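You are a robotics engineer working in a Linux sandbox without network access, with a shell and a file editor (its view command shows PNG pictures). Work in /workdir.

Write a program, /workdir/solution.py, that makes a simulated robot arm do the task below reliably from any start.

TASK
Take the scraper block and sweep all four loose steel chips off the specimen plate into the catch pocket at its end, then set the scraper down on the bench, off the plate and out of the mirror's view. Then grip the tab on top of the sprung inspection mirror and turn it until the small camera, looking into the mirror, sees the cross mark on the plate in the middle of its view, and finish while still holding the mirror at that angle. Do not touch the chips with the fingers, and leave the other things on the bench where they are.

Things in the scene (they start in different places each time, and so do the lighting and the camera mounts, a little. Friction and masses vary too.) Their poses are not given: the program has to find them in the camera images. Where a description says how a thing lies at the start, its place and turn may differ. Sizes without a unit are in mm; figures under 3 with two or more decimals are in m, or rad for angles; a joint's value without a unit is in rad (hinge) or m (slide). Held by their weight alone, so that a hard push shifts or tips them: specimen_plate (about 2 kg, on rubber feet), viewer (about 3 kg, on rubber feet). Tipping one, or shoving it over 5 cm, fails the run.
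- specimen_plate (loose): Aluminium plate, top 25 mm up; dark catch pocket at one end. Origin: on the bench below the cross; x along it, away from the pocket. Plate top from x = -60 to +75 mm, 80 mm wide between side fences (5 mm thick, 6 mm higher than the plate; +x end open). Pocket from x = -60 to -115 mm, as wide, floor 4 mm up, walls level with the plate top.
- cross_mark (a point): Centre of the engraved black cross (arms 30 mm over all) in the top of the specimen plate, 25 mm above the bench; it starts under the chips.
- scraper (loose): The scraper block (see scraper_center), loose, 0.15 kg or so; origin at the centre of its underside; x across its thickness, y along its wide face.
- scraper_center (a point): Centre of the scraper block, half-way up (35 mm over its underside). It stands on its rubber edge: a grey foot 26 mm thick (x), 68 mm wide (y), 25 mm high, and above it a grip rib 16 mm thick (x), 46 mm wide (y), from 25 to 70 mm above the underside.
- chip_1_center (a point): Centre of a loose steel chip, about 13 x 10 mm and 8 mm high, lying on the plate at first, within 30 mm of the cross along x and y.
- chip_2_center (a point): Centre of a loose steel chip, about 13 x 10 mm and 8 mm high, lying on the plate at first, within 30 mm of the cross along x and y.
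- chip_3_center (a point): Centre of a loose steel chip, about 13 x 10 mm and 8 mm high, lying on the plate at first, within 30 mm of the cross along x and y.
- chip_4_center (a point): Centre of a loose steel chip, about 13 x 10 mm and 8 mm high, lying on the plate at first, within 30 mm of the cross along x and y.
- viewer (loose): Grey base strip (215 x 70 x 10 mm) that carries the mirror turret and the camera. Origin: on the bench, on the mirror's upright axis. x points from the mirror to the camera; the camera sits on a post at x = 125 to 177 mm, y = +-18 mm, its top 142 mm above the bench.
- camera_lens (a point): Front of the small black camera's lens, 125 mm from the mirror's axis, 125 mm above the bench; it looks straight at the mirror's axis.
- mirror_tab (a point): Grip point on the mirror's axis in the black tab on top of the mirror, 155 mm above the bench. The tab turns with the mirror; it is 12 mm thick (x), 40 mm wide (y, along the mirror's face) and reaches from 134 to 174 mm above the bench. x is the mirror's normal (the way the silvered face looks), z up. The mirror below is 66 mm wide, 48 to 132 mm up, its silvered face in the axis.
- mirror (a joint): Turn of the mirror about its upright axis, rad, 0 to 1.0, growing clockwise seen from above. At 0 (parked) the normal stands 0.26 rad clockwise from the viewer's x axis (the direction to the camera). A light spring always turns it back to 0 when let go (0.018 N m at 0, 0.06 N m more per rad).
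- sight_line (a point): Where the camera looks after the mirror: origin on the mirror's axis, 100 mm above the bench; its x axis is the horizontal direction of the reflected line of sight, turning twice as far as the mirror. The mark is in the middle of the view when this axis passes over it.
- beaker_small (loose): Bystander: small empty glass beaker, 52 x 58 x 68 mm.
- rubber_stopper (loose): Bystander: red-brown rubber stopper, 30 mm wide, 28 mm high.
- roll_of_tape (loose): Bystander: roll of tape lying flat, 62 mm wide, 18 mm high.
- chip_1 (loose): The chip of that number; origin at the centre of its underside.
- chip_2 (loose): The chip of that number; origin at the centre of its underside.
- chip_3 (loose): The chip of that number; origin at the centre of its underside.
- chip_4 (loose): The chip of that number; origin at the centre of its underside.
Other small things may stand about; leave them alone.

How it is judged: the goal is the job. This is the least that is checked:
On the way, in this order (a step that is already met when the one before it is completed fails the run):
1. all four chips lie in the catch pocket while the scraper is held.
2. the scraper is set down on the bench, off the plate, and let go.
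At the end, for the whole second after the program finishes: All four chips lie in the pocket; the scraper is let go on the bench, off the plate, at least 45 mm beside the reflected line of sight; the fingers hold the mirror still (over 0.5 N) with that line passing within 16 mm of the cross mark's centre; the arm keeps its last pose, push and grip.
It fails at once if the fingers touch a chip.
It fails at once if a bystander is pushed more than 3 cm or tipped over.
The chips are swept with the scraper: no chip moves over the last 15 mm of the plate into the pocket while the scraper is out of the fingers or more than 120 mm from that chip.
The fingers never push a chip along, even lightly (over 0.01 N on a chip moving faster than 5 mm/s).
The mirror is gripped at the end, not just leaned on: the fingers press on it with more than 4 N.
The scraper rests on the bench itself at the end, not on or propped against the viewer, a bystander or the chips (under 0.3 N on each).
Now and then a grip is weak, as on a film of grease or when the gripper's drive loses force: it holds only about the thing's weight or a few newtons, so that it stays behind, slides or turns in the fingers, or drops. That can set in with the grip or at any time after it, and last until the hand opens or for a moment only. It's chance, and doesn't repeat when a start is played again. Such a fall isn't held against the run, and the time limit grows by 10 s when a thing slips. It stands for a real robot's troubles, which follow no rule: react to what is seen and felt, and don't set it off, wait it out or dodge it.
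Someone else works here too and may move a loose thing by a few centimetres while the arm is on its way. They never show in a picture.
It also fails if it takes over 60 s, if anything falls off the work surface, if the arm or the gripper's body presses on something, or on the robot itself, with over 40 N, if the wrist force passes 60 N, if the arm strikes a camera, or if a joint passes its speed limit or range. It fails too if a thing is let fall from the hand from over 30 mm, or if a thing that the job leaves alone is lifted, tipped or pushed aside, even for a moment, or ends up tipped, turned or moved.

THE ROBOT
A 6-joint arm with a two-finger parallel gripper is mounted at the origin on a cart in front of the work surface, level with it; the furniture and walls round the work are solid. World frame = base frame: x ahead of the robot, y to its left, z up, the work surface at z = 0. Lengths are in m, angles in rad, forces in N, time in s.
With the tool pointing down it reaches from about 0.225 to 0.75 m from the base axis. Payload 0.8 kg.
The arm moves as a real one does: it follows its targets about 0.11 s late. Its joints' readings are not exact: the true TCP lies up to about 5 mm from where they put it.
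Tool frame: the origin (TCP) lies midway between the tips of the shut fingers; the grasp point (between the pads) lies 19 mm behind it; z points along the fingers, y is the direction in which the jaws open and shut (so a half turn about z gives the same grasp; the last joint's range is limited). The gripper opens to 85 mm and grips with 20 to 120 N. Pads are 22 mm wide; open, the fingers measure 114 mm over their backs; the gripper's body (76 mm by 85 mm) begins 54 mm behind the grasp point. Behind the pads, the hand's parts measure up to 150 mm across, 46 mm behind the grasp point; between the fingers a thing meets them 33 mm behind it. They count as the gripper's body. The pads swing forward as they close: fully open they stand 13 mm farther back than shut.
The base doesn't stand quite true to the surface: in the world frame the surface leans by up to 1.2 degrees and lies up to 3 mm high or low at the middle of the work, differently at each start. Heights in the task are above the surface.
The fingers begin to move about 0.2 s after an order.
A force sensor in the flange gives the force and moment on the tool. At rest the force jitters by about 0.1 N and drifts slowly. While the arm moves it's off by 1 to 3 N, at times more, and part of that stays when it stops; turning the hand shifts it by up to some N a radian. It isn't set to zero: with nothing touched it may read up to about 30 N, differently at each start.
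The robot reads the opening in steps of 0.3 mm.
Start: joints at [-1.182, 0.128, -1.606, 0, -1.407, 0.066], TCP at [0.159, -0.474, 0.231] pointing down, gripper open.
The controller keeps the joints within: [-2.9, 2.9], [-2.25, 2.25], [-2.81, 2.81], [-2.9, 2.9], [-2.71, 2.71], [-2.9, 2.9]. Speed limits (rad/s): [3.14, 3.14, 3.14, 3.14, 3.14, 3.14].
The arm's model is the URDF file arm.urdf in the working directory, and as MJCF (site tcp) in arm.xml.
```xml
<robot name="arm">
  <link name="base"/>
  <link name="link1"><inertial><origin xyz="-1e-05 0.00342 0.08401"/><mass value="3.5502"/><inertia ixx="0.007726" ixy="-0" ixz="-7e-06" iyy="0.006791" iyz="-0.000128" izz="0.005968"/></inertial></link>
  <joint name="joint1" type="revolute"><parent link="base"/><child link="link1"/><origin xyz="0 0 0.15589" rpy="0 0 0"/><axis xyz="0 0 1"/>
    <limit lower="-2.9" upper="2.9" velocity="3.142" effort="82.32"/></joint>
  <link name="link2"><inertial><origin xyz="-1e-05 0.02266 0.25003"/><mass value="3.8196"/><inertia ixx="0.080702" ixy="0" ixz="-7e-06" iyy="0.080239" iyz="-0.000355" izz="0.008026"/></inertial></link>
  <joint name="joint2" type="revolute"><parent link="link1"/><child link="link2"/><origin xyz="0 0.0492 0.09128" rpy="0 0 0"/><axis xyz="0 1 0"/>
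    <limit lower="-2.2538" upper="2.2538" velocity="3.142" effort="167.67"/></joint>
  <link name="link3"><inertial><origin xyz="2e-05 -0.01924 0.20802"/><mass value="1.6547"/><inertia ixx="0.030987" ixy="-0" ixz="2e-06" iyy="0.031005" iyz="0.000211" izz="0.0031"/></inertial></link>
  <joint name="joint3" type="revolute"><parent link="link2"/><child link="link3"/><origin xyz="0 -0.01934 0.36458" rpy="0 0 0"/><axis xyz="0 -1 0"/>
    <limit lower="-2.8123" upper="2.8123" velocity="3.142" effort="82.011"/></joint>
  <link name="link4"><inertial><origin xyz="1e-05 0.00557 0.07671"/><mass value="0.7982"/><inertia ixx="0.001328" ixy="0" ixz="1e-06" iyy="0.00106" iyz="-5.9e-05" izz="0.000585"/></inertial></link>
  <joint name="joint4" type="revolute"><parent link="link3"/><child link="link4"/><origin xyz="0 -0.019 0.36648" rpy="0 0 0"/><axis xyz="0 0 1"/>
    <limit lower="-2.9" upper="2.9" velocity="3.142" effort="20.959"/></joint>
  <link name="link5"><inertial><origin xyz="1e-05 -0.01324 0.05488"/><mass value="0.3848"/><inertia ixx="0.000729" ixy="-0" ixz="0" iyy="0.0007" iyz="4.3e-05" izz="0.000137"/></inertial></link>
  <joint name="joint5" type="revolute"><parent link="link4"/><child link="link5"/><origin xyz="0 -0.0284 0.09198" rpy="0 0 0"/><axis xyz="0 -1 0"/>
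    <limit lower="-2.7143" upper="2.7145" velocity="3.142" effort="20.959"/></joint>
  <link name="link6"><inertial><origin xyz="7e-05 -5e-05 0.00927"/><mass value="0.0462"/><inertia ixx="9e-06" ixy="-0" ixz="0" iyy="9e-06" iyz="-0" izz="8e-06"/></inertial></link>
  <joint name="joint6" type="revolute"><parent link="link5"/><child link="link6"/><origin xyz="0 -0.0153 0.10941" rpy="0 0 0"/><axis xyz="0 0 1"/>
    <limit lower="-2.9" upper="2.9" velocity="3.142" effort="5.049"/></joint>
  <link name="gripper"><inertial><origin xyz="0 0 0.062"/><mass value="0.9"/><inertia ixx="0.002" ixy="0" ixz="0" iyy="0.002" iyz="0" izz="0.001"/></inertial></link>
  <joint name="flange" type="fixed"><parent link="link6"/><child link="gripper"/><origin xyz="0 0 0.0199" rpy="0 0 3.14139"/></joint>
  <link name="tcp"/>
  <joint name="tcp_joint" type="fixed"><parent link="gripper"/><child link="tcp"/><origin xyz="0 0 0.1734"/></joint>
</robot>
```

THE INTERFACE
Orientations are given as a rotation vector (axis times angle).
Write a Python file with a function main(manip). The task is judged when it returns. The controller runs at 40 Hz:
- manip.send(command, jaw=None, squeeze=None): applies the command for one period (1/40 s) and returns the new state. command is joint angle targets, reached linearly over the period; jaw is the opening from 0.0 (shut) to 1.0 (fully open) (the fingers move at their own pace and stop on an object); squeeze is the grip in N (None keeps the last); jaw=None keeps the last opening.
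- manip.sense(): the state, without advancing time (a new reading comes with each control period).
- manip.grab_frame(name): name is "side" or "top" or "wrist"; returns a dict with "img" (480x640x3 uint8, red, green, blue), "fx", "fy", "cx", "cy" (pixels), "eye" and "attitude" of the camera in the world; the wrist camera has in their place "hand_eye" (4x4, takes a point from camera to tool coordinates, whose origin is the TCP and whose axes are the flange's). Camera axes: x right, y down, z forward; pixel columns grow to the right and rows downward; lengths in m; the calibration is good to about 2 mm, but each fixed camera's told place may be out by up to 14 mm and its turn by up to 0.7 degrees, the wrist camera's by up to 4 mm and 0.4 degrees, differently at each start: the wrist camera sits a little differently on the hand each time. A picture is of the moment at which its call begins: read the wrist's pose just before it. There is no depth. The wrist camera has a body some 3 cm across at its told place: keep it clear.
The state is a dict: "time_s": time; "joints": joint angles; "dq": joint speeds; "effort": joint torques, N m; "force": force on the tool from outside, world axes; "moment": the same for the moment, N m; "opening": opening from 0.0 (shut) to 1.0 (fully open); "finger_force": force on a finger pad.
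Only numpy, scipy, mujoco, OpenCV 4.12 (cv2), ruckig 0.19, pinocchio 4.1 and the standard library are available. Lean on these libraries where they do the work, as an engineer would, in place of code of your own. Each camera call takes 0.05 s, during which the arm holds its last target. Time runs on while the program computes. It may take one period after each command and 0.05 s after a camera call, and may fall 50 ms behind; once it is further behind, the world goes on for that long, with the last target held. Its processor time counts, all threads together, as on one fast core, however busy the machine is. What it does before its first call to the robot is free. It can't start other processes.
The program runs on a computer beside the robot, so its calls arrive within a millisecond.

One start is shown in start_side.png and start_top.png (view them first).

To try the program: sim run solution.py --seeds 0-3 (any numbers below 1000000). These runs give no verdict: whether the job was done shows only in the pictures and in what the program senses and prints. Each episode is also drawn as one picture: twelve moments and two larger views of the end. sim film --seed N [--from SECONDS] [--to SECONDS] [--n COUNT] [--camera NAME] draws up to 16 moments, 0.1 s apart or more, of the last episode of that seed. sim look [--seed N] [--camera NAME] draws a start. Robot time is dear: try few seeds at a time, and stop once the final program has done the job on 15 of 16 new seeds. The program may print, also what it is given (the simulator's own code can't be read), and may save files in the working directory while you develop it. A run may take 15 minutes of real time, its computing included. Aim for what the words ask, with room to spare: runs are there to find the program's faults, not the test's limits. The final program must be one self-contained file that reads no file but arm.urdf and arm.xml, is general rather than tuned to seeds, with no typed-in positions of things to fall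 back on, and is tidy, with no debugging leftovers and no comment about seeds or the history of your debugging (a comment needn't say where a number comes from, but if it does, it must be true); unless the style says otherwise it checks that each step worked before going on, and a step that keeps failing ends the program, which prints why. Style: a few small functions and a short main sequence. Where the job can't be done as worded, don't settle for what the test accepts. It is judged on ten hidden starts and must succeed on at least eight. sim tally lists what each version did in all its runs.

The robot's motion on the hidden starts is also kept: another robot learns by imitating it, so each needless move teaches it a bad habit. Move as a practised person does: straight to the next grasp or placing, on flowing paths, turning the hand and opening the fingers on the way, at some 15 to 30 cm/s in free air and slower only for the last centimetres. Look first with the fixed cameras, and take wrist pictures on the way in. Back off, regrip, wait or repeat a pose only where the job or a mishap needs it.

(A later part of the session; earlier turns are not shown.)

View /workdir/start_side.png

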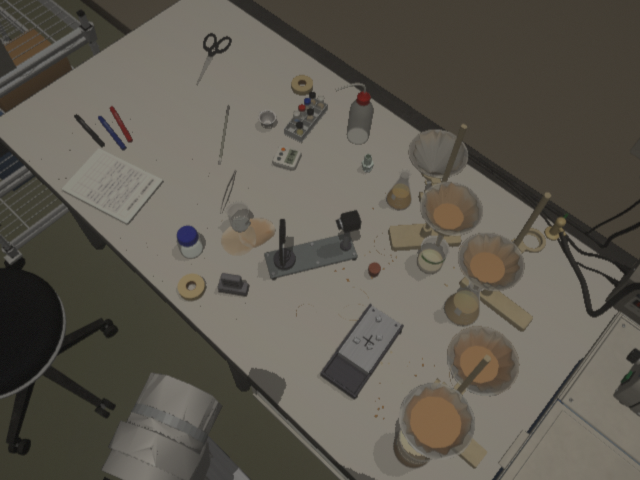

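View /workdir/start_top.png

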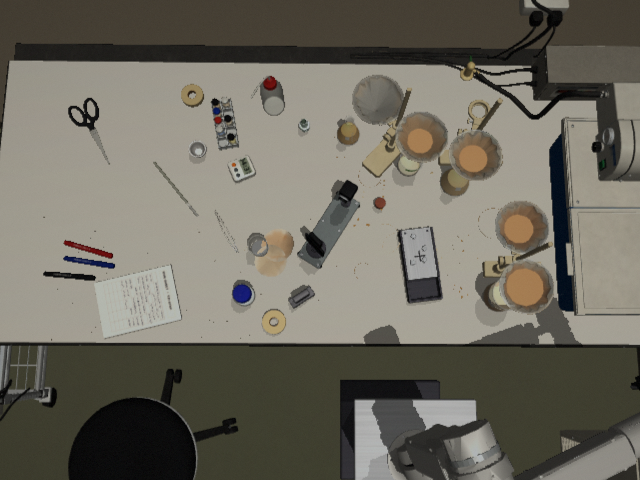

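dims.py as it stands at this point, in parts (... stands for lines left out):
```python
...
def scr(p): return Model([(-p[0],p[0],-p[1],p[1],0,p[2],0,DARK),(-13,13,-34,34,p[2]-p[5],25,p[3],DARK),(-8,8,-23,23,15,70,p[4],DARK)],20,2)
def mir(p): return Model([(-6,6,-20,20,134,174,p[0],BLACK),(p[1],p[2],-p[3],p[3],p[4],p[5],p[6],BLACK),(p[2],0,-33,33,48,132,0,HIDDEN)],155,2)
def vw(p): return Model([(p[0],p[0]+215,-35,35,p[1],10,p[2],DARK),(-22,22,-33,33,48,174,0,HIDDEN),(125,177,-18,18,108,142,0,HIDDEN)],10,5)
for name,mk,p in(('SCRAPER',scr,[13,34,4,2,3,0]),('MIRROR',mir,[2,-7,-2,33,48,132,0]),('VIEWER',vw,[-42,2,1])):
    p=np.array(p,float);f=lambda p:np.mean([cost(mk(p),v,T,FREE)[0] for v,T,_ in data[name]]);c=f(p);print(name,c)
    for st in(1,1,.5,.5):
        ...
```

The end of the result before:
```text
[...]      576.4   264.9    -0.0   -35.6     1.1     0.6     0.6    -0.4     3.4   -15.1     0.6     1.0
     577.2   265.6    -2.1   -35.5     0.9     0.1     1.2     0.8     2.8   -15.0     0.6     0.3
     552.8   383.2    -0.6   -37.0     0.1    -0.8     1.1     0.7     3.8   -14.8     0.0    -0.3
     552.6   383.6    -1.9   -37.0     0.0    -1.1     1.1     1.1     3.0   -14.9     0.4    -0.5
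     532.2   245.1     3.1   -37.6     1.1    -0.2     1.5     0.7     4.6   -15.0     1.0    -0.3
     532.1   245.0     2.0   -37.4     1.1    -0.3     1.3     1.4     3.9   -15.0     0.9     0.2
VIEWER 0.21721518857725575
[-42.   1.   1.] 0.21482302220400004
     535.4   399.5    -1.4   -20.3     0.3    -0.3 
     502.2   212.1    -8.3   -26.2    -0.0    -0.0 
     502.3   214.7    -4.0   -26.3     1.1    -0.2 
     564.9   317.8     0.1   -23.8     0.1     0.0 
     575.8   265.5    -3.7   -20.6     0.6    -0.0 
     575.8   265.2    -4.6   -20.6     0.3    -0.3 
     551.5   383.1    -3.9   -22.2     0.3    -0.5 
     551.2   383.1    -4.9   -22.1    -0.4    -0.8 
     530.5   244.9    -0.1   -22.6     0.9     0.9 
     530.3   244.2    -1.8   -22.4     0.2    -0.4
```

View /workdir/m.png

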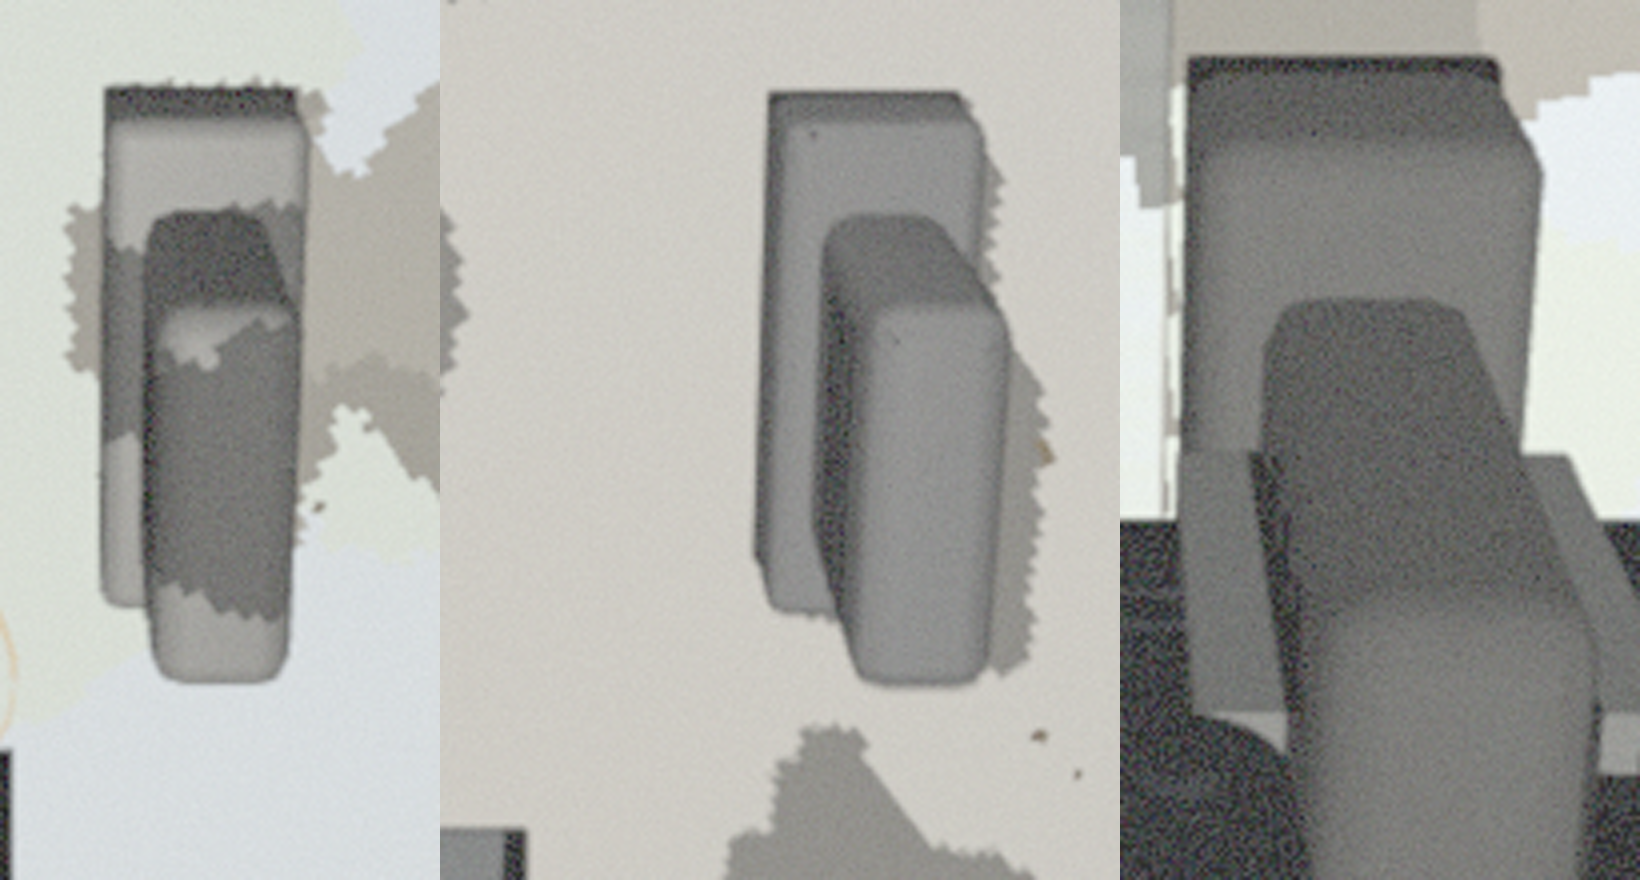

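```bash
cd /workdir; python3 - <<'E'
s=open('dims.py').read()
s=s[:s.index("for name,mk,p in")]+'''
SL=(.005,.005,5e-4,.012,.012,.03)
def g(T,V): return frame(*T[:2,3],V[2,3],heading(T))
p=np.array([3,-7.5,-2.5,33,48,132,2.]);f=lambda p:np.mean([cost(mir(p),v,g(T,V),SL,(9,5,3))[0] for v,T,V in data['MIRROR']]);c=f(p);print(c)
for st in(1,1,.5,.5):
    for i in (0,1,2,3,4,6):
        for sg in(1,-1):
            while True:
                q=p.copy();q[i]+=sg*st;c2=f(q)
                if c2<c-1e-3:p,c=q,c2
                else:break
print(p,c)
for v,T,V in data['MIRROR']:
    T2=cost(mir(p),v,g(T,V),SL,(9,5,3))[1];print('  ',d(T2),d(np.linalg.inv(V)@T2),apply(T2,[0,0,.155])*1e3)
'''
open('dims2.py','w').write(s)
E
python3 dims2.py
cat > chips.py <<'E'
from an import *
def chipscore(view,plate):
    cell,half=0.5*MM,(160,90)
    level=plate@frame(7.5*MM,0,29*MM,0)
    plan=cv2.GaussianBlur(cv2.log(view.plan(view.grey,level,cell,half)),(0,0),1.2)
    gx,gy=np.gradient(plan)
    sides=[]
    for a in np.arange(12)*np.pi/6:
        out=np.array([math.cos(a),math.sin(a)])
        rim=gx*float(out[0])+gy*float(out[1])
        rim=rim*(rim>0.75*np.hypot(gx,gy))
        k=np.zeros((41,41),np.uint8);cv2.line(k,np.rint(20+8*out[::-1]).astype(int).tolist(),np.rint(20+19*out[::-1]).astype(int).tolist(),1)
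        sides.append(cv2.dilate(rim,k))
    sc=cv2.blur(np.sort(sides,0)[1],(3,3))
    x,y=np.meshgrid(*(cell*np.arange(-h,h+1) for h in half),indexing='ij')
    ok=(np.abs(x)<64*MM)&(np.abs(y)<36*MM)
    small=np.stack([x,y,0*x],-1)[::8,::8];seen=view.sees(apply(level,small.reshape(-1,3))).reshape(small.shape[:2])
    seen=cv2.resize(cv2.erode(seen.astype(np.uint8),np.ones((3,3))),ok.shape[::-1],interpolation=cv2.INTER_NEAREST)>0
    return sc*ok*seen,plan,ok*seen
if __name__=='__main__':
  rows=[]
  for n in sys.argv[1:]:
    log,fr,ev=load(n);r=[]
    for name,k,pose,hand,blocks,g,T,q in best(ev):
        if name=='PLATE' and k:
            sc,plan,ok=chipscore(View(fr[k],pose,hand,blocks/MM),T)
            im=cv2.cvtColor(((plan-3.5)*120).clip(0,255).astype(np.uint8),cv2.COLOR_GRAY2BGR);im[~ok,0]//=2
            s=sc.copy();o=[]
            for _ in range(6):
                i,j=np.unravel_index(s.argmax(),s.shape)
                if s[i,j]>.004: cv2.putText(im,'%d'%(s[i,j]*1e3),(int(j)-8,int(i)+4),0,.45,(0,0,255),1)
                cv2.circle(s,(int(j),int(i)),16,0,-1)
            r.append(im)
    rows+=r
  while len(rows)%8: rows.append(rows[0]*0)
  cv2.imwrite('m.png',np.vstack([np.hstack(rows[i:i+8]) for i in range(0,len(rows),8)]))
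E
python3 chips.py r214883481 r214963941 r214956448 r214960469 r214969685 r214986223
```

View /workdir/m.png

```text
0.16836845389110414
[  3.   -7.5  -3.   33.   47.  132.    1. ] 0.15853808872607084
     536.1   399.0    -1.8   -35.1     0.6    -0.6     0.8    -0.2     0.1   -14.8     0.6    -0.2 [537.8  397.27 153.22]
     535.3   398.1    -2.8   -35.2     0.7    -0.9     0.3    -1.0     0.1   -15.1     1.1     0.0 [537.11 395.8  152.21]
     502.1   213.9    -5.4   -40.9     0.1    -0.4     0.4    -0.7    -0.2   -14.6    -0.3    -0.6 [502.45 212.73 149.62]
     564.2   319.2    -6.9   -39.3    -0.2     0.0    -1.3    -2.3     0.1   -14.9     0.1     0.2 [563.65 319.31 148.11]
     576.9   264.9    -3.7   -35.3     1.1     0.3     1.2    -0.3    -0.2   -14.7     0.6     0.7 [579.75 265.66 151.32]
     576.5   265.3    -4.9   -35.6     0.9    -0.2     0.7     0.3    -0.1   -15.1     0.7     0.1 [579.04 264.66 150.06]
     552.1   382.5    -4.3   -36.9     0.3    -0.8     0.7    -0.3     0.1   -14.7     0.2    -0.3 [552.82 380.29 150.68]
     551.3   382.6    -4.9   -37.0     0.3    -1.1     0.3    -0.4     0.1   -14.9     0.7    -0.4 [552.06 379.57 150.11]
     531.3   244.5    -1.3   -37.5     1.3    -0.3     1.0    -0.1     0.2   -15.0     1.2    -0.3 [534.87 243.76 153.69]
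     530.9   244.0    -1.9   -37.4     1.2    -0.6     0.6     0.0     0.1   -15.0     1.1     0.0 [534.08 242.4  153.05]
```

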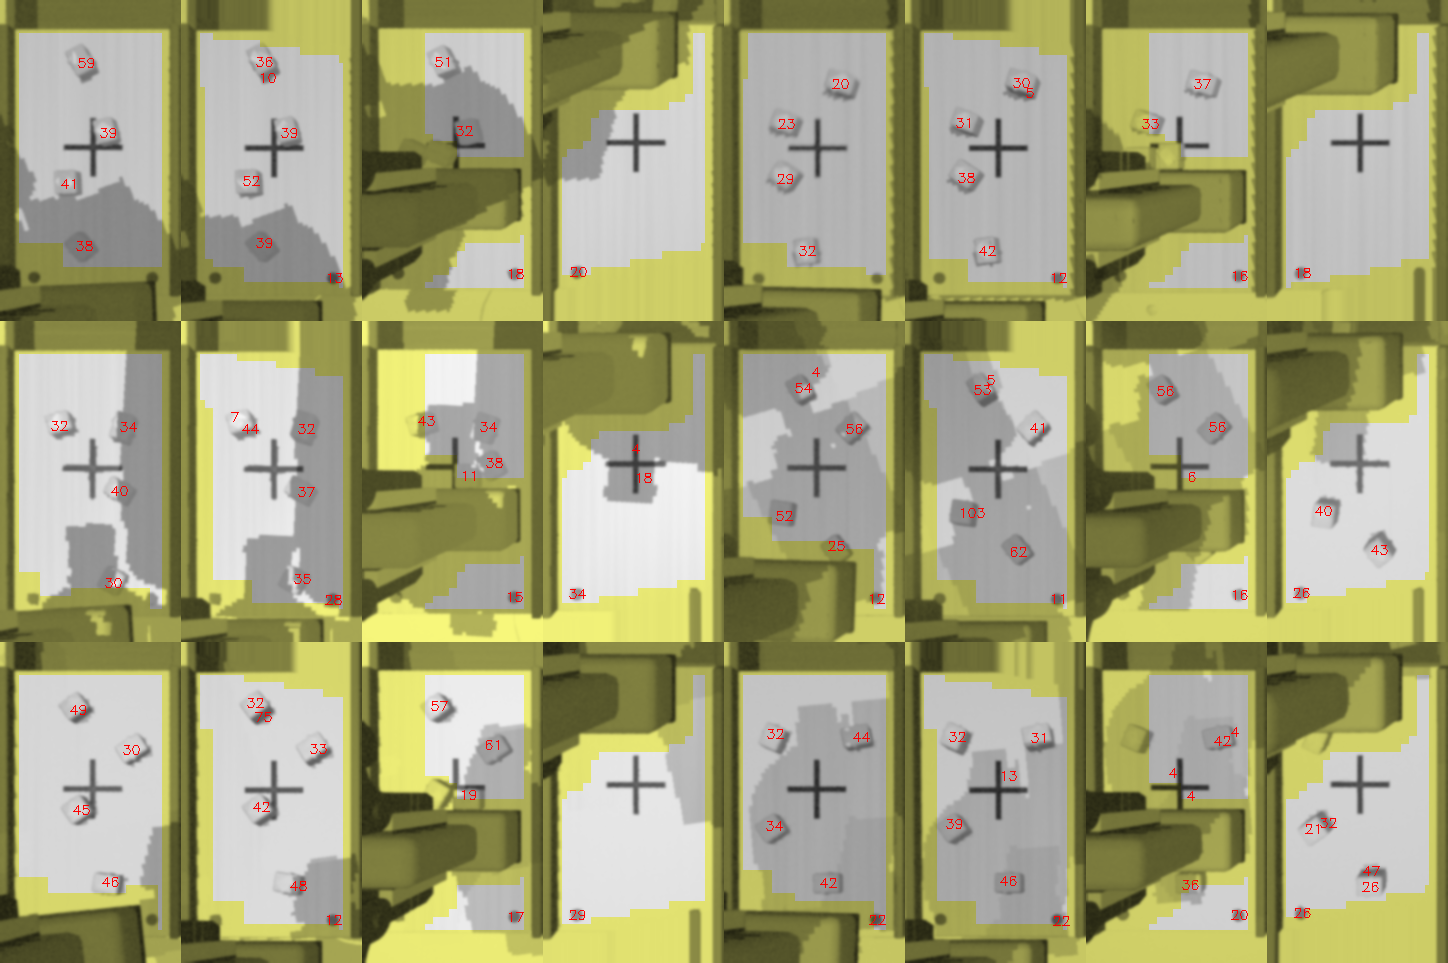

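```bash
cd /workdir; python3 - <<'E'
s=open('solution.py').read()
s=s[:s.index('def top_view')]
def rep(a,b):
    global s
    assert a in s,a
    s=s.replace(a,b)
a=s.index('FAST, SWEEP');b=s.index('# ---------------------------------------------------------------- geometry')
s=s[:a]+'''FAST, NEAR, SWEEP, TOUCH = 0.28, 0.12, 0.10, 0.012  # speeds, m/s
TURN_RADIUS = 0.16          # m of stroke that a radian of yaw counts for
JAW_WIDTH = 85 * MM
JAW_READY = 0.55            # opening on the way to a grasp
SQUEEZE = 50.0              # N
WEAK = 15.0                 # N on a pad below which a grip has failed

CRUISE_Z = 0.235            # fingertips clear of everything on the viewer
HOVER_Z = 0.105             # fingertips clear of the standing scraper
RIB_GRIP_Z = 33 * MM        # fingertips above the scraper's underside
TAB_GRIP_Z = 142 * MM       # fingertips above the bench
LOW_LIFT, HIGH_LIFT = 48 * MM, 90 * MM  # carried scraper above the bench: over the plate, or over the beaker too
PLATE_TOP = 25 * MM
SKIM = 0.8 * MM             # sweeping scraper above the plate
# Scraper's centre along the plate. Chips can lie close to the open end, so it lands on the last 4 mm.
SWEEP_FROM, SWEEP_TO = 84 * MM, -85 * MM
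PARKED = 0.26               # rad from the viewer's x axis to the parked mirror's normal
MIRROR_ROOM = 0.135         # kept between the hand's axis and the mirror's when passing low


class Failure(Exception):
    """The job cannot go on."""


class Mishap(Exception):
    """A step went wrong in a way that another try may put right."""


'''+s[b:]
rep('''SCRAPER = Model([(-13, 13, -34, 34, 0, 4, 0, DARK), (-13, 13, -34, 34, 4, 25, 2, DARK),
                 (-8, 8, -23, 23, 22, 70, 3, DARK)], 20, 3)''','''FOOT = [(-13, 13, -34, 34, 0, 6, 0, DARK), (-13, 13, -34, 34, 6, 25, 2, DARK)]
SCRAPER = Model(FOOT + [(-8, 8, -23, 23, 22, 70, 3, DARK)], 20, 3)
HELD = Model(FOOT + [(-9, 9, -24, 24, 25, 70, 0, HIDDEN)], 20, 1.5)''')
rep("(-42, 173, -35","(-42.5, 172.5, -35")
rep('''(-6, 6, -20, 20, 134, 174, 2, BLACK), (-7, -2, -33, 33, 48, 132, 0, BLACK),
                (-2, 0,''','''(-6, 6, -20, 20, 134, 174, 3, BLACK), (-7.5, -3, -33, 33, 48, 132, 1, BLACK),
                (-3, 0,''')
rep("(-7.5, 7.5, 23.35, 30.35, -12, -3, 0, DARK), (-7.5, 7.5, -30.35, -23.35, -12, -3, 0, DARK)","(-8, 7, 23.35, 30.35, -13, -4, 0, DARK), (-8, 7, -30.35, -23.35, -13, -4, 0, DARK)")
rep("-50, -9, 0, HIDDEN), (-12, 12, -45, -23, -50, -9, 0, HIDDEN)], -3","-50, -10, 0, HIDDEN), (-12, 12, -45, -23, -50, -10, 0, HIDDEN)], -4")
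rep("IN_JAWS =","ON_AXIS = (0.005, 0.005, 5e-4, 0.012, 0.012, 0.03)\nIN_JAWS =")
a=s.index('def locate');b=s.index('class Scene')
s=s[:a]+'''def locate(model, view, guess, reach, turn, slack=FREE):
    """A thing's pose from a wrist picture, up to a reach and a turn from the guess; None if it isn't seen."""
    guess = frame(*guess[:3, 3], heading(guess))
    steps = round(turn * np.linalg.norm(model.half) / (6 * MM))
    guesses = search(model, view, guess, reach, np.arange(-steps, steps + 1) * turn / max(steps, 1), 2 * MM, 2)
    pose, match = best_fit(model, view, guesses, slack, (9, 5, 3))
    return pose if match > 0.7 else None


def chips_on_plate(view, plate):
    """Whether the picture shows a chip on the plate: a spot ringed by edges that get lighter outward."""
    cell, half = 0.5 * MM, (136, 80)
    level = plate @ frame(0, 0, PLATE_TOP + 4 * MM, 0)
    gx, gy = np.gradient(cv2.GaussianBlur(cv2.log(view.plan(view.grey, level, cell, half)), (0, 0), 1.2))
    steep, sides = 0.75 * np.hypot(gx, gy), []
    for angle in np.arange(12) * np.pi / 6:
        c, s = math.cos(angle), math.sin(angle)
        rim = gx * c + gy * s
        spoke = cv2.line(np.zeros((41, 41), np.uint8), *[(round(20 + r * s), round(20 + r * c)) for r in (8, 19)], 1)
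        sides.append(cv2.dilate(rim * (rim > steep), spoke))
    ringed = cv2.blur(np.sort(sides, axis=0)[1], (3, 3))
    spots = (np.argwhere(ringed > 0.02) - half) * cell
    x, y = spots.T / MM
    spots = spots[(x > -58) & (np.abs(y) < 36) & (np.hypot(x - 66, np.abs(y) - 30) > 8)]    # not the screws
    rims = np.c_[spots, np.zeros(len(spots))][:, None] + 8 * MM * np.array([[1, 0, 0], [-1, 0, 0], [0, 1, 0], [0, -1, 0]])
    return view.sees(apply(level, rims.reshape(-1, 3))).reshape(-1, 4).all(1).sum() >= 4


def fixed_view(shot):
    pose = frame(*shot["eye"], 0)
    pose[:3, :3] = Rotation.from_rotvec(shot["attitude"]).as_matrix()
    return View(shot, pose)


'''+s[b:]
rep('        trace("find", model, self.view, pose, pose, match)\n','')
rep('        trace("pads", PADS, told, np.eye(4), pads, match)\n','')
a=s.index('class Arm:')
s=s[:a]+'''class Arm:
    def __init__(self, manip):
        self.model = mujoco.MjModel.from_xml_path("arm.xml")
        self.data = mujoco.MjData(self.model)
        self.manip, self.state = manip, manip.sense()
        self.joints = np.array(self.state["joints"])
        self.goal = np.r_[self.hand[:3, 3], heading(self.hand)]
        self.strokes, self.jaw = [], JAW_READY
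        self.holding, self.weak_steps = False, 0
        self.in_hand = None                                 # the scraper's pose in the hand while it is held
        self.camera_shift, self.pads_match = np.zeros(3), 0.7
        self.free_forces = []                               # (yaw, force) with nothing in the hand

    def forward(self, joints):
        self.data.qpos[:] = joints
        mujoco.mj_kinematics(self.model, self.data)
        mujoco.mj_comPos(self.model, self.data)
        pose = frame(*self.data.site("tcp").xpos, 0)
        pose[:3, :3] = self.data.site("tcp").xmat.reshape(3, 3)
        return pose

    def inverse(self, target):
        joints, jacobian = self.joints, np.zeros((6, 6))
        for _ in range(3):
            pose = self.forward(joints)
            mujoco.mj_jacSite(self.model, self.data, jacobian[:3], jacobian[3:], self.model.site("tcp").id)
            turn = Rotation.from_matrix(target[:3, :3] @ pose[:3, :3].T).as_rotvec()
            joints = joints + np.linalg.solve(jacobian, np.r_[target[:3, 3] - pose[:3, 3], turn])
        if (np.abs(joints) > self.model.jnt_range[:, 1] - 0.02).any():
            raise Failure("the hand's path is out of reach")
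        return joints

    @property
    def hand(self):
        return self.forward(self.state["joints"])

    @property
    def time(self):
        return self.state["time_s"]

    @property
    def gap(self):
        return self.state["opening"] * JAW_WIDTH

    def ordered(self, ahead=0.0):
        """The pose that the strokes call for."""
        return self.goal - sum(stroke.left(self.time + ahead) for stroke in self.strokes)

    def lined_up(self):
        """Whether only a little is left of the strokes, apart from height."""
        left = self.goal - self.ordered()
        return np.linalg.norm(left[:2]) < 8 * MM and abs(left[3]) < 0.15

    def move(self, xy=(None, None), z=None, yaw=None, speed=FAST):
        """Start a stroke to a new goal, on top of those under way."""
        goal = np.array([old if new is None else new for old, new in zip(self.goal, [*xy, z, yaw])])
        self.strokes.append(Stroke(self.time, goal - self.goal, speed))
        self.goal = goal

    def brake(self):
        here = self.ordered()
        self.strokes = [Stroke(self.time, (self.ordered(1e-3) - here) / 1e-3)]
        self.goal = here + self.strokes[0].left(self.time)

    def stay(self):
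        """Stop where the hand really is, so that it presses no further."""
        self.strokes, self.goal[:3] = [], self.hand[:3, 3]
        self.goal[3] = nearest(heading(self.hand), self.goal[3], 2 * np.pi)

    def step(self, lead=0.0):
        """One control period. Raises a Mishap if a grip has given way."""
        self.state = self.manip.sense()
        self.strokes = [stroke for stroke in self.strokes if stroke.end > self.time]
        self.joints = self.inverse(hand_frame(*self.ordered(PERIOD + lead)))
        self.state = self.manip.send(self.joints, self.jaw, SQUEEZE)
        if self.state["finger_force"] < 1:
            self.free_forces.append((heading(self.hand), complex(*self.state["force"][:2])))
        self.weak_steps = self.weak_steps + 1 if self.holding and self.state["finger_force"] < WEAK else 0
        if self.weak_steps >= 3:
            self.holding = False
            raise Mishap("the grip gave way")

    def run(self, until=lambda: False, early=0.0):
        """Go on until the condition holds (True) or the strokes have only `early` seconds left (False)."""
        while not until():
            if all(stroke.end - early <= self.time for stroke in self.strokes):
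                return False
            self.step()
        return True

    def wait(self, seconds, until=lambda: False):
        end = self.time + seconds
        while self.time < end - 1e-6 and not until():
            self.step()

    def feeler(self):
        """A function for the force on the hand from now on, less the part of the offset that turns with it."""
        yaws, forces = (np.array(column) for column in zip(*self.free_forces))
        turning = np.linalg.lstsq(np.c_[np.exp(1j * yaws), np.ones(len(yaws))], forces, rcond=0.02)[0][0]

        def reading():
            offset = turning * np.exp(1j * heading(self.hand))
            return self.state["force"] - [offset.real, offset.imag, 0]

        zero = reading()
        return lambda: reading() - zero

    def look(self):
        """A wrist picture in passing: the target runs ahead just before it, as it is held while it is taken."""
        self.step(lead=PERIOD / 2)
        self.step(lead=PERIOD)
        hand, inner = self.hand, self.gap / MM / 2 - 1
        shot = self.manip.grab_frame("wrist")
        if abs(self.state["opening"] - JAW_READY) < 0.01:
            self.calibrate(shot)
        blocks = [(-12, 12, inner, inner + 17, -60, 0), (-12, 12, -inner - 17, -inner, -60, 0),
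                  (-20, 20, inner, 70, -90, -36), (-20, 20, -70, -inner, -90, -36)]
        if self.in_hand is not None:
            x, _, z = self.in_hand[:3, 3] / MM
            blocks += [(x - 36, x + 36, -15, 15, z - 27, z + 1), (x - 25, x + 25, -10, 10, z - 72, z - 27)]
        return View(shot, hand @ frame(*self.camera_shift, 0) @ shot["hand_eye"], hand, blocks)

    def calibrate(self, shot):
        """Find how the wrist camera sits on the hand from where it shows the pads; the clearest picture counts."""
        pads, match = fit(PADS, View(shot, shot["hand_eye"]), np.eye(4), SHIFT, (20, 10, 5, 3))
        if match > self.pads_match:
            self.camera_shift, self.pads_match = -pads[:3, 3], match

    def come_down(self, z):
        """The last centimetres to a grasp; stops if the hand meets anything."""
        self.run(self.lined_up)
        felt = self.feeler()
        self.move(z=z, speed=NEAR)
        if self.run(lambda: np.linalg.norm(felt()) > 12, early=0.15):
            self.stay()
            raise Mishap("the hand met something on the way down")

    def touch_down(self, z, doubt):
        """Lower what is held until it touches, expected at the hand's height z; returns whether it did."""
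        self.move(z=z + doubt, speed=NEAR)
        self.run(early=0.25)
        felt = self.feeler()
        self.run(lambda: felt()[2] > 4, early=0.1)
        self.move(z=z - 2 * doubt, speed=TOUCH)
        touched = self.run(lambda: felt()[2] > 4)
        self.stay()
        return touched

    def grip(self, thickness):
        self.jaw = 0.0
        self.wait(0.8, lambda: self.state["finger_force"] > 0.6 * SQUEEZE)
        self.wait(0.05)
        if abs(self.gap - thickness) > 3 * MM or self.state["finger_force"] < WEAK:
            raise Mishap("the fingers did not get a firm grip")
        self.holding = True

    def release(self):
        self.jaw, self.holding, self.in_hand = JAW_READY, False, None
        self.wait(1.0, lambda: self.gap > 26 * MM)


# ---------------------------------------------------------------- the scraper

def sweep_yaw(scene):
    """Jaws along the plate, with the wrist camera on the viewer's side of it."""
    return heading(scene.plate) + scene.side * np.pi / 2


def rib_yaw(scene, near):
    """Of the two ways to grip the rib, the one closer to a yaw, unless the mirror or the last joint forbids it."""
    place = scene.scraper[:2, 3]
    bearing = np.arctan2(place[1], place[0])

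    def cost(yaw):
        camera = apply(hand_frame(*place, 0, yaw), [84 * MM, -21 * MM, 0])[:2]
        crowding = max(0.06 - np.linalg.norm(camera - scene.viewer[:2, 3]), 0)
        return abs(yaw - near) + 600 * crowding + 100 * (abs(yaw - bearing) > 2.7)

    return min(nearest(heading(scene.scraper) + np.pi / 2, bearing) + np.pi * np.array([-1, 0, 1]), key=cost)


def fly_in(arm, scene):
    """Keep off the bench, in front of the tall glassware, until abreast of the plate; then make for the scraper."""
    yaw = rib_yaw(scene, sweep_yaw(scene) - 0.4)
    arm.move([scene.edge, scene.plate[1, 3]], CRUISE_Z, (arm.goal[3] + yaw) / 2)
    arm.run(early=0.45)
    arm.move(scene.scraper[:2, 3], yaw=yaw)


def aim_at_rib(arm, scene, view):
    found = locate(SCRAPER, view, scene.scraper, 0.07, 0.6)
    if found is None:
        raise Mishap("the wrist camera does not show the scraper")
    scene.scraper = found
    rib = apply(found, [0, 0, RIB_GRIP_Z])
    arm.move(rib[:2], yaw=rib_yaw(scene, arm.goal[3]))
    return rib[2]


def pick_scraper(arm, scene):
    """Come down on the scraper from above it and grip its rib."""
    arm.run(early=0.4)
    arm.move(z=HOVER_Z, speed=0.2)
    arm.wait(0.1)
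    view = arm.look()
    aim_at_rib(arm, scene, view)
    arm.run(early=0.3)
    arm.come_down(aim_at_rib(arm, scene, arm.look()))
    arm.grip(16 * MM)
    # The pads centre the scraper and square it up.
    pose = np.linalg.inv(arm.hand) @ scene.scraper
    up = unit(pose[:3, 2] * [1, 0, 1])
    pose[:3, :3], pose[1, 3] = np.c_[[0, 1, 0], np.cross(up, [0, 1, 0]), up], 0
    arm.in_hand = pose


def check_hold(arm, view):
    """Measure the scraper's pose in the hand; a Mishap if it has slid or turned too far to sweep with."""
    expected = view.hand @ arm.in_hand
    guesses = [expected @ frame(0, 0, -drop, 0) for drop in (0, 10 * MM, 20 * MM)]
    pose, match = best_fit(HELD, View(view.shot, view.pose), guesses, IN_JAWS, (12, 6, 3))
    if match > 0.7:
        arm.in_hand = np.linalg.inv(view.hand) @ pose
    if match < 0.7 or arm.in_hand[2, 3] > RIB_GRIP_Z + 12 * MM or abs(arm.in_hand[0, 2]) > 0.05:
        raise Mishap("the scraper has shifted in the fingers")


def hand_for(arm, scraper_place, yaw):
    """The hand's position that puts the middle of the scraper's underside at a place."""
    return scraper_place - apply(hand_frame(0, 0, 0, yaw), arm.in_hand[:3, 3])


def carry(arm, scene, to, yaw):
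    """Lift the scraper and start it on its way to a place, round the mirror if that is in the way."""
    start = arm.goal[:2]
    via = scene.detour(start, to)
    lift = LOW_LIFT if scene.clear(start, via) and scene.clear(via, to) else HIGH_LIFT
    bench = scene.scraper[2, 3] + arm.in_hand[2, 3]
    arm.move(z=bench + lift)
    arm.run(lambda: arm.ordered()[2] > bench + lift - 35 * MM)
    if np.linalg.norm(via - to) > 0.02:
        arm.move(via, yaw=(arm.goal[3] + yaw) / 2)
        arm.run(early=0.4)
    arm.move(to, yaw=yaw)


def on_plate(arm, scene, x):
    return hand_for(arm, apply(scene.plate, [x, 0, PLATE_TOP]), sweep_yaw(scene))


def land_on_plate(arm, scene):
    """Bring the scraper to the plate's open end and set it on the plate there."""
    def aim(reach):
        view = arm.look()
        check_hold(arm, view)
        found = locate(PLATE, view, scene.plate, reach, 0.3)
        if found is None:
            raise Mishap("the wrist camera does not show the plate")
        scene.plate = found
        arm.move(on_plate(arm, scene, SWEEP_FROM)[:2], yaw=sweep_yaw(scene))
        return on_plate(arm, scene, SWEEP_FROM)[2]

    carry(arm, scene, on_plate(arm, scene, SWEEP_FROM)[:2], sweep_yaw(scene))
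    arm.run(early=0.4)
    arm.move(z=aim(0.07) + 16 * MM)
    arm.run(early=0.2)
    height = aim(0.04)
    arm.run(lambda: np.linalg.norm((arm.goal - arm.ordered())[:2]) < 2 * MM)
    if not arm.touch_down(height, 3 * MM):
        raise Mishap("the scraper did not land on the plate")
    print("land", 1e3 * (arm.goal[2] - height))


def sweep(arm, scene):
    """Skim the plate from end to end and follow through upward; returns whether the plate is clear."""
    def along():
        return apply(np.linalg.inv(scene.plate), (arm.hand @ arm.in_hand)[:3, 3])[0]

    def skim_to(x):
        while arm.strokes and along() > x:
            arm.step()
            if felt()[2] > 2.5:
                arm.goal[2] += 0.15 * MM
            if np.linalg.norm(felt()[:2]) > 15:
                arm.stay()
                raise Mishap("the scraper jammed")

    rise = on_plate(arm, scene, SWEEP_TO)[2] - on_plate(arm, scene, SWEEP_FROM)[2]
    arm.goal[2] += SKIM
    arm.wait(0.1)
    felt = arm.feeler()
    arm.move(on_plate(arm, scene, SWEEP_TO)[:2], arm.goal[2] + rise, speed=SWEEP)
    skim_to(-10 * MM)
    missed = chips_on_plate(arm.look(), scene.plate)
    skim_to(-46 * MM)
    arm.move(z=arm.goal[2] + HIGH_LIFT / 2, speed=NEAR)
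    arm.run(early=0.25)
    return not (missed or chips_on_plate(arm.look(), scene.plate))


def put_down(arm, scene, place):
    """Stand the scraper on the bench at a place and let go."""
    carry(arm, scene, place, arm.goal[3])
    arm.run(early=0.3)
    z = scene.bench(place) + arm.in_hand[2, 3]
    touched = arm.touch_down(z, 4 * MM)
    print("touch", touched, place, 1e3 * (arm.goal[2] - z))
    scene.scraper = arm.hand @ arm.in_hand
    arm.release()


# ---------------------------------------------------------------- the mirror

def aim_at_tab(arm, scene, view):
    viewer = locate(VIEWER, view, scene.viewer, 0.07, 0.2)
    mirror = None if viewer is None else locate(MIRROR, view, viewer @ frame(0, 0, 0, -PARKED), 0.01, 0, ON_AXIS)
    if mirror is None:
        raise Mishap("the wrist camera does not show the mirror")
    scene.viewer = viewer
    tab = apply(mirror, [0, 0, 160 * MM])
    arm.move(tab[:2], yaw=nearest(heading(mirror) + np.pi / 2, arm.goal[3]))
    return mirror[2, 3] + TAB_GRIP_Z


def grip_tab(arm, scene):
    """Rise, pass over the mirror and grip its tab; returns a feeler for the load on it."""
    arm.move(z=CRUISE_Z + 0.015)
    arm.run(lambda: arm.ordered()[2] > 0.11)
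    arm.move(scene.viewer[:2, 3], yaw=nearest(heading(scene.viewer) - PARKED + np.pi / 2, arm.goal[3]))
    arm.run(early=0.4)
    arm.move(z=0.195, speed=NEAR)
    arm.wait(0.1)
    aim_at_tab(arm, scene, arm.look())
    arm.run(early=0.3)
    arm.come_down(aim_at_tab(arm, scene, arm.look()))
    felt = arm.feeler()
    arm.grip(12 * MM)
    return felt


def turn_tab(arm, felt, yaw):
    """Turn the hand, giving way sideways so as not to lean on the viewer."""
    arm.move(yaw=yaw, speed=NEAR)
    end = arm.strokes[-1].end + 0.2
    while arm.time < end:
        arm.step()
        load = felt()[:2]
        arm.goal[:2] += 0.015 * MM * unit(load) * np.clip(np.linalg.norm(load) - 1.5, 0, 10)


def wanted_normal(scene):
    """The mirror's normal halves the angle between the camera and the cross."""
    to_cross = scene.cross[:2] - scene.viewer[:2, 3]
    camera = heading(scene.viewer)
    return (camera + nearest(np.arctan2(to_cross[1], to_cross[0]), camera, 2 * np.pi)) / 2


def aim_mirror(arm, scene):
    felt = grip_tab(arm, scene)
    normal = wanted_normal(scene)
    turn_tab(arm, felt, nearest(normal + np.pi / 2, arm.goal[3] - 0.5))
    view = arm.look()
    viewer, _ = fit(VIEWER, view, frame(*scene.viewer[:3, 3], heading(scene.viewer)), FREE, (9, 5, 3))
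    mirror = locate(MIRROR, view, frame(*scene.viewer[:3, 3], normal), 0.01, 0, ON_AXIS)
    print("normal", np.degrees(normal), felt())


def main(manip):
    arm = Arm(manip)
    try:
        scene = Scene(fixed_view(manip.grab_frame("top")))
        arm.step()
        fly_in(arm, scene)
        pick_scraper(arm, scene)
        land_on_plate(arm, scene)
        print("clear", sweep(arm, scene))
        put_down(arm, scene, scene.parking_place(arm.goal[:2]))
        aim_mirror(arm, scene)
    except (Failure, Mishap) as failure:
        print(f"Stopped: {failure}.")
        arm.holding = False
        arm.brake()
        arm.wait(1)
'''
rep('''        return apply(self.plate, [0, 0, 25 * MM])
''','''        return apply(self.plate, [0, 0, PLATE_TOP])

    @property
    def side(self):
        """Which side of the plate the viewer is on: the sign of its y there."""
        return np.sign(apply(np.linalg.inv(self.plate), self.viewer[:3, 3])[1])

    def bench(self, place):
        """The bench's height at a place, from the plate's pose."""
        return self.plate[2, 3] - (place - self.plate[:2, 3]) @ self.plate[:2, 2]

    def detour(self, start, end):
        """The corner of the shortest two-leg way that keeps clear of the mirror and of the viewer's camera."""
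        vias = np.vstack([end, self.places[::4, ::4].reshape(-1, 2)])
        cost = np.linalg.norm(vias - start, axis=1) + 1.01 * np.linalg.norm(vias - end, axis=1)
        for post, leg in itertools.product(apply(self.viewer, [[0, 0, 0], [0.15, 0, 0]])[:, :2], (start, end)):
            room = min(MIRROR_ROOM, np.linalg.norm(leg - post))
            cost += 20 * np.maximum(room - segment_distance(post, leg, vias), 0)
        return vias[cost.argmin()]

    def clear(self, start, end):
        """Whether the map shows nothing but the plate and the viewer beside a straight way."""
        busy = self.places[self.room == 0]
        busy = busy[np.minimum(PLATE.distance(self.plate, busy), VIEWER.distance(self.viewer, busy)) > 0.035]
        return not (segment_distance(busy, start, end) < 0.06).any()

    def parking_place(self, start):
        """A roomy place on the bench, on the way to the mirror and well beside its line of sight."""
        places, room = self.places[::2, ::2].reshape(-1, 2), self.room[::2, ::2].ravel()
        mirror, cross = self.viewer[:2, 3], self.cross[:2]
        to_mirror = np.linalg.norm(places - mirror, axis=1)
        allowed = ((segment_distance(places, mirror, cross) > 0.10) & (to_mirror > MIRROR_ROOM + 0.015)
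                   & ((places - cross) @ self.plate[:2, 1] * self.side > 0)
                   & (PLATE.distance(self.plate, places) > 0.06) & (VIEWER.distance(self.viewer, places) > 0.07)
                   & (places[:, 0] > self.edge + 0.05) & (np.linalg.norm(places, axis=1) < 0.7))
        cost = np.linalg.norm(places - start, axis=1) + to_mirror + 12 * np.maximum(0.075 - room, 0)
        return places[np.where(allowed, cost, np.inf).argmin()]
''')
rep("from pathlib import Path\n","")
open('solution.py','w').write(s)
E
cat > last.sh <<'E'
for f in $(grep REC runs.txt | tail -$1 | awk '{print $2}'); do echo $f; python3 an.py $f; cp m.png data/$f.png; cp p.png data/${f}_p.png; done
E
sh go.sh 1,4,6,34,37,48 | grep -v drawn; sh last.sh 6
```

```text
seed 1: ran (9.07 s, 0.23 s of it while the program computed)
  peaks (forces smoothed over 0.04 s; joint_speed as a share of its limit): {'wrist_N': 2.87, 'joint_speed': 0.7}
  printed:
    Stopped: the scraper has shifted in the fingers.
    REC r215270695 t=7.6
seed 4: ran (9.23 s, 0.26 s of it while the program computed)
  peaks (forces smoothed over 0.04 s; joint_speed as a share of its limit): {'wrist_N': 4.21, 'joint_speed': 0.35}
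  printed:
    Stopped: the scraper has shifted in the fingers.
    REC r215271112 t=7.8
seed 6: ran (9.17 s, 0.22 s of it while the program computed)
  peaks (forces smoothed over 0.04 s; joint_speed as a share of its limit): {'wrist_N': 3.43, 'joint_speed': 0.41}
  printed:
    Stopped: the scraper has shifted in the fingers.
    REC r215271665 t=7.7
seed 34: ran (18.17 s, 0.29 s of it while the program computed)
  peaks (forces smoothed over 0.04 s; joint_speed as a share of its limit): {'wrist_N': 9.11, 'joint_speed': 0.44}
  printed:
    land -1.7302458704383934
    clear False
    touch True [0.462 0.12 ] -0.8517297794498613
    normal -58.465136885625725 [-2.5372164   1.83027478  3.11071625]
    REC r215286905 t=16.7
seed 37: ran (9.0 s, 0.15 s of it while the program computed)
  peaks (forces smoothed over 0.04 s; joint_speed as a share of its limit): {'wrist_N': 3.09, 'joint_speed': 0.45}
  printed:
    Stopped: the scraper has shifted in the fingers.
    REC r215287964 t=7.5
seed 48: ran (9.92 s, 0.3 s of it while the program computed)
  peaks (forces smoothed over 0.04 s; joint_speed as a share of its limit): {'wrist_N': 2.99, 'joint_speed': 0.52}; upsets: ['scraper was moved 16 mm at 3.4 s']
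  printed:
    Stopped: the scraper has shifted in the fingers.
    REC r215287380 t=8.5
6 run
r215270695
PLATE     0 t= 0.00   507.0   136.6     0.0    17.9     0.0    -0.0 q=0.93 
VIEWER    0 t= 0.00   543.4   406.1     0.0   -34.5     0.0     0.0 q=0.99 
SCRAPER   0 t= 0.00   495.1   279.7     0.0   126.6     0.0    -0.0 q=0.93 
PADS      1 t= 3.65    -3.3    -4.0    -1.2     0.0     0.0     0.0 q=0.87 
SCRAPER   1 t= 3.65   502.8   260.8    -5.5   126.2     0.8    -0.5 q=1.00 
PADS      2 t= 4.28    -0.4    -4.0    -1.0     0.0     0.0     0.0 q=0.87 
SCRAPER   2 t= 4.28   502.6   260.6    -5.8   126.0     1.0    -0.6 q=0.97 
HELD      3 t= 6.62   562.0   193.1    47.1    -3.7    -0.2     0.4 q=0.57 rel    -0.1     0.8     2.9     0.0    -0.0    -0.0
gaps []
r215271112
PLATE     0 t= 0.00   532.2    87.9    -0.0   -17.5     0.0    -0.0 q=1.00 
VIEWER    0 t= 0.00   565.6   265.9     0.0   -20.8     0.0     0.0 q=0.95 
SCRAPER   0 t= 0.00   398.3   279.5     0.0   147.8     0.0    -0.0 q=0.98 
PADS      1 t= 3.41    -0.9    -1.8     1.0    -0.0    -0.0     0.0 q=0.95 
SCRAPER   1 t= 3.41   407.6   275.6     0.5   148.6     0.2     0.1 q=0.98 
PADS      2 t= 4.03    -0.9    -1.8     1.0    -0.0    -0.0     0.0 q=0.95 
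SCRAPER   2 t= 4.03   407.8   274.7    -3.2   148.7     1.0    -0.3 q=0.97 
HELD      3 t= 6.78   563.3    95.1    48.4   -19.8    -0.0     0.2 q=0.69 rel     0.6     0.4    11.7     0.1     0.0     0.0
gaps []
r215271665
PLATE     0 t= 0.00   585.1   -34.2     0.0    -4.7     0.0    -0.0 q=1.00 
VIEWER    0 t= 0.00   535.8   235.4     0.0   -21.7     0.0     0.0 q=0.98 
SCRAPER   0 t= 0.00   403.9   203.0     0.0   137.2     0.0    -0.0 q=1.00 
PADS      1 t= 3.09     0.5     0.4    -1.7     0.0    -0.0     0.0 q=0.87 
SCRAPER   1 t= 3.09   400.1   211.7     2.3   135.0     0.0    -0.2 q=0.98 
PADS      2 t= 3.72     0.3     0.4    -1.7     0.0    -0.0     0.0 q=0.87 
SCRAPER   2 t= 3.72   399.8   210.6    -0.3   134.9     1.0    -0.9 q=0.99 
HELD      3 t= 6.72   618.7    -3.2    49.7    -8.8    -0.7    -4.3 q=0.70 rel    -0.2     0.8    10.4     0.1     0.0    -4.4
gaps []
r215286905
PLATE     0 t= 0.00   554.7    -6.0     0.0     5.9     0.0    -0.0 q=1.00 
VIEWER    0 t= 0.00   577.9   289.7     0.0   -22.2    -0.0     0.0 q=0.96 
SCRAPER   0 t= 0.00   344.2   252.6     0.0   116.6    -0.0     0.0 q=0.97 
PADS      1 t= 3.27    -1.3    -3.0    -1.8     0.0     0.0     0.0 q=0.87 
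SCRAPER   1 t= 3.27   343.2   268.1    -6.8   116.4     0.2     0.0 q=1.00 
PADS      2 t= 3.89    -1.1    -2.8    -1.2     0.0     0.0     0.0 q=0.88 
SCRAPER   2 t= 3.89   342.5   267.6    -6.8   116.5     0.2    -0.3 q=0.98 
HELD      3 t= 7.14   592.8    43.5    86.0    -4.7    -0.1     0.2 q=0.74 rel    -0.1     0.1     1.6    -0.1    -0.1     0.1
PLATE     3 t= 7.14   556.6     8.7    -5.2     6.2     0.0     0.2 q=0.97 
HELD      4 t= 7.64   640.0    17.2    49.5     6.0    -0.2    -0.3 q=0.76 rel    -0.0     0.1    19.9    -0.1    -0.1    -0.4
PLATE     4 t= 7.64   556.8     9.0    -5.8     6.2     0.1    -0.1 q=0.96 
PADS      6 t=14.14    -1.1    -2.8    -1.2     0.0     0.0     0.0 q=0.87 
VIEWER    6 t=14.14   579.2   305.4    -5.9   -22.8     0.0    -0.5 q=0.88 
MIRROR    6 t=14.14   579.2   305.1    -5.9   -37.4     0.4    -0.1 q=0.99 tab [580.37 304.83 149.06]
PADS      7 t=14.49    -0.9    -2.9    -1.6     0.0    -0.0     0.0 q=0.90 
VIEWER    7 t=14.49   578.8   304.6    -7.7   -22.7     0.2     0.3 q=0.86 
MIRROR    7 t=14.49   578.6   304.8    -7.7   -37.7     0.3    -0.3 q=0.97 tab [579.45 303.97 147.29]
VIEWER    8 t=16.67   577.5   305.2    -8.1   -22.7     0.1    -0.0 q=0.97 
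MIRROR    8 t=16.67   578.6   305.9    -7.7   -58.2     0.3     0.1 q=0.90 tab [579.26 306.19 147.33]
gaps []
r215287964
PLATE     0 t= 0.00   500.3   102.6     0.0     8.4     0.0    -0.0 q=1.00 
VIEWER    0 t= 0.00   557.5   370.6     0.0   -38.4     0.0     0.0 q=0.94 
SCRAPER   0 t= 0.00   425.2   260.4     0.0   157.3     0.0    -0.0 q=0.97 
PADS      1 t= 3.27    -1.5    -2.8    -0.0    -0.0    -0.0     0.0 q=0.89 
SCRAPER   1 t= 3.27   415.4   257.4    -6.2   158.3     0.3     0.7 q=0.99 
PADS      2 t= 3.90     0.2    -3.0    -0.8     0.0     0.0     0.0 q=0.92 
SCRAPER   2 t= 3.90   414.4   254.8   -10.2   158.3     0.4     0.3 q=0.98 
HELD      3 t= 6.55   539.1   152.1    83.9     0.4    -0.1     0.5 q=0.66 rel     0.7    -0.2     3.1    -0.0    -0.0     0.2
gaps []
r215287380
PLATE     0 t= 0.00   540.6   122.8     0.0     7.4     0.0    -0.0 q=0.97 
VIEWER    0 t= 0.00   572.5   289.6     0.0   -35.8    -0.0     0.0 q=0.85 
SCRAPER   0 t= 0.00   454.2   265.9     0.0    70.8     0.0     0.0 q=1.00 
PADS      1 t= 3.95    -0.2    -3.3     2.3    -0.0    -0.0    -0.0 q=0.98 
SCRAPER   1 t= 3.95   451.3   292.6    -7.9    71.6     0.7     0.8 q=1.00 
PADS      2 t= 4.58    -0.7    -3.4     1.9    -0.0    -0.0    -0.0 q=0.95 
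SCRAPER   2 t= 4.58   450.9   291.3    -4.9    71.3     0.3     1.1 q=0.97 
HELD      3 t= 7.47   563.9   148.7    85.5    18.6     0.1    -0.6 q=0.66 rel    -0.3    -1.3     9.4    -0.1    -0.1    -0.7
gaps []
```

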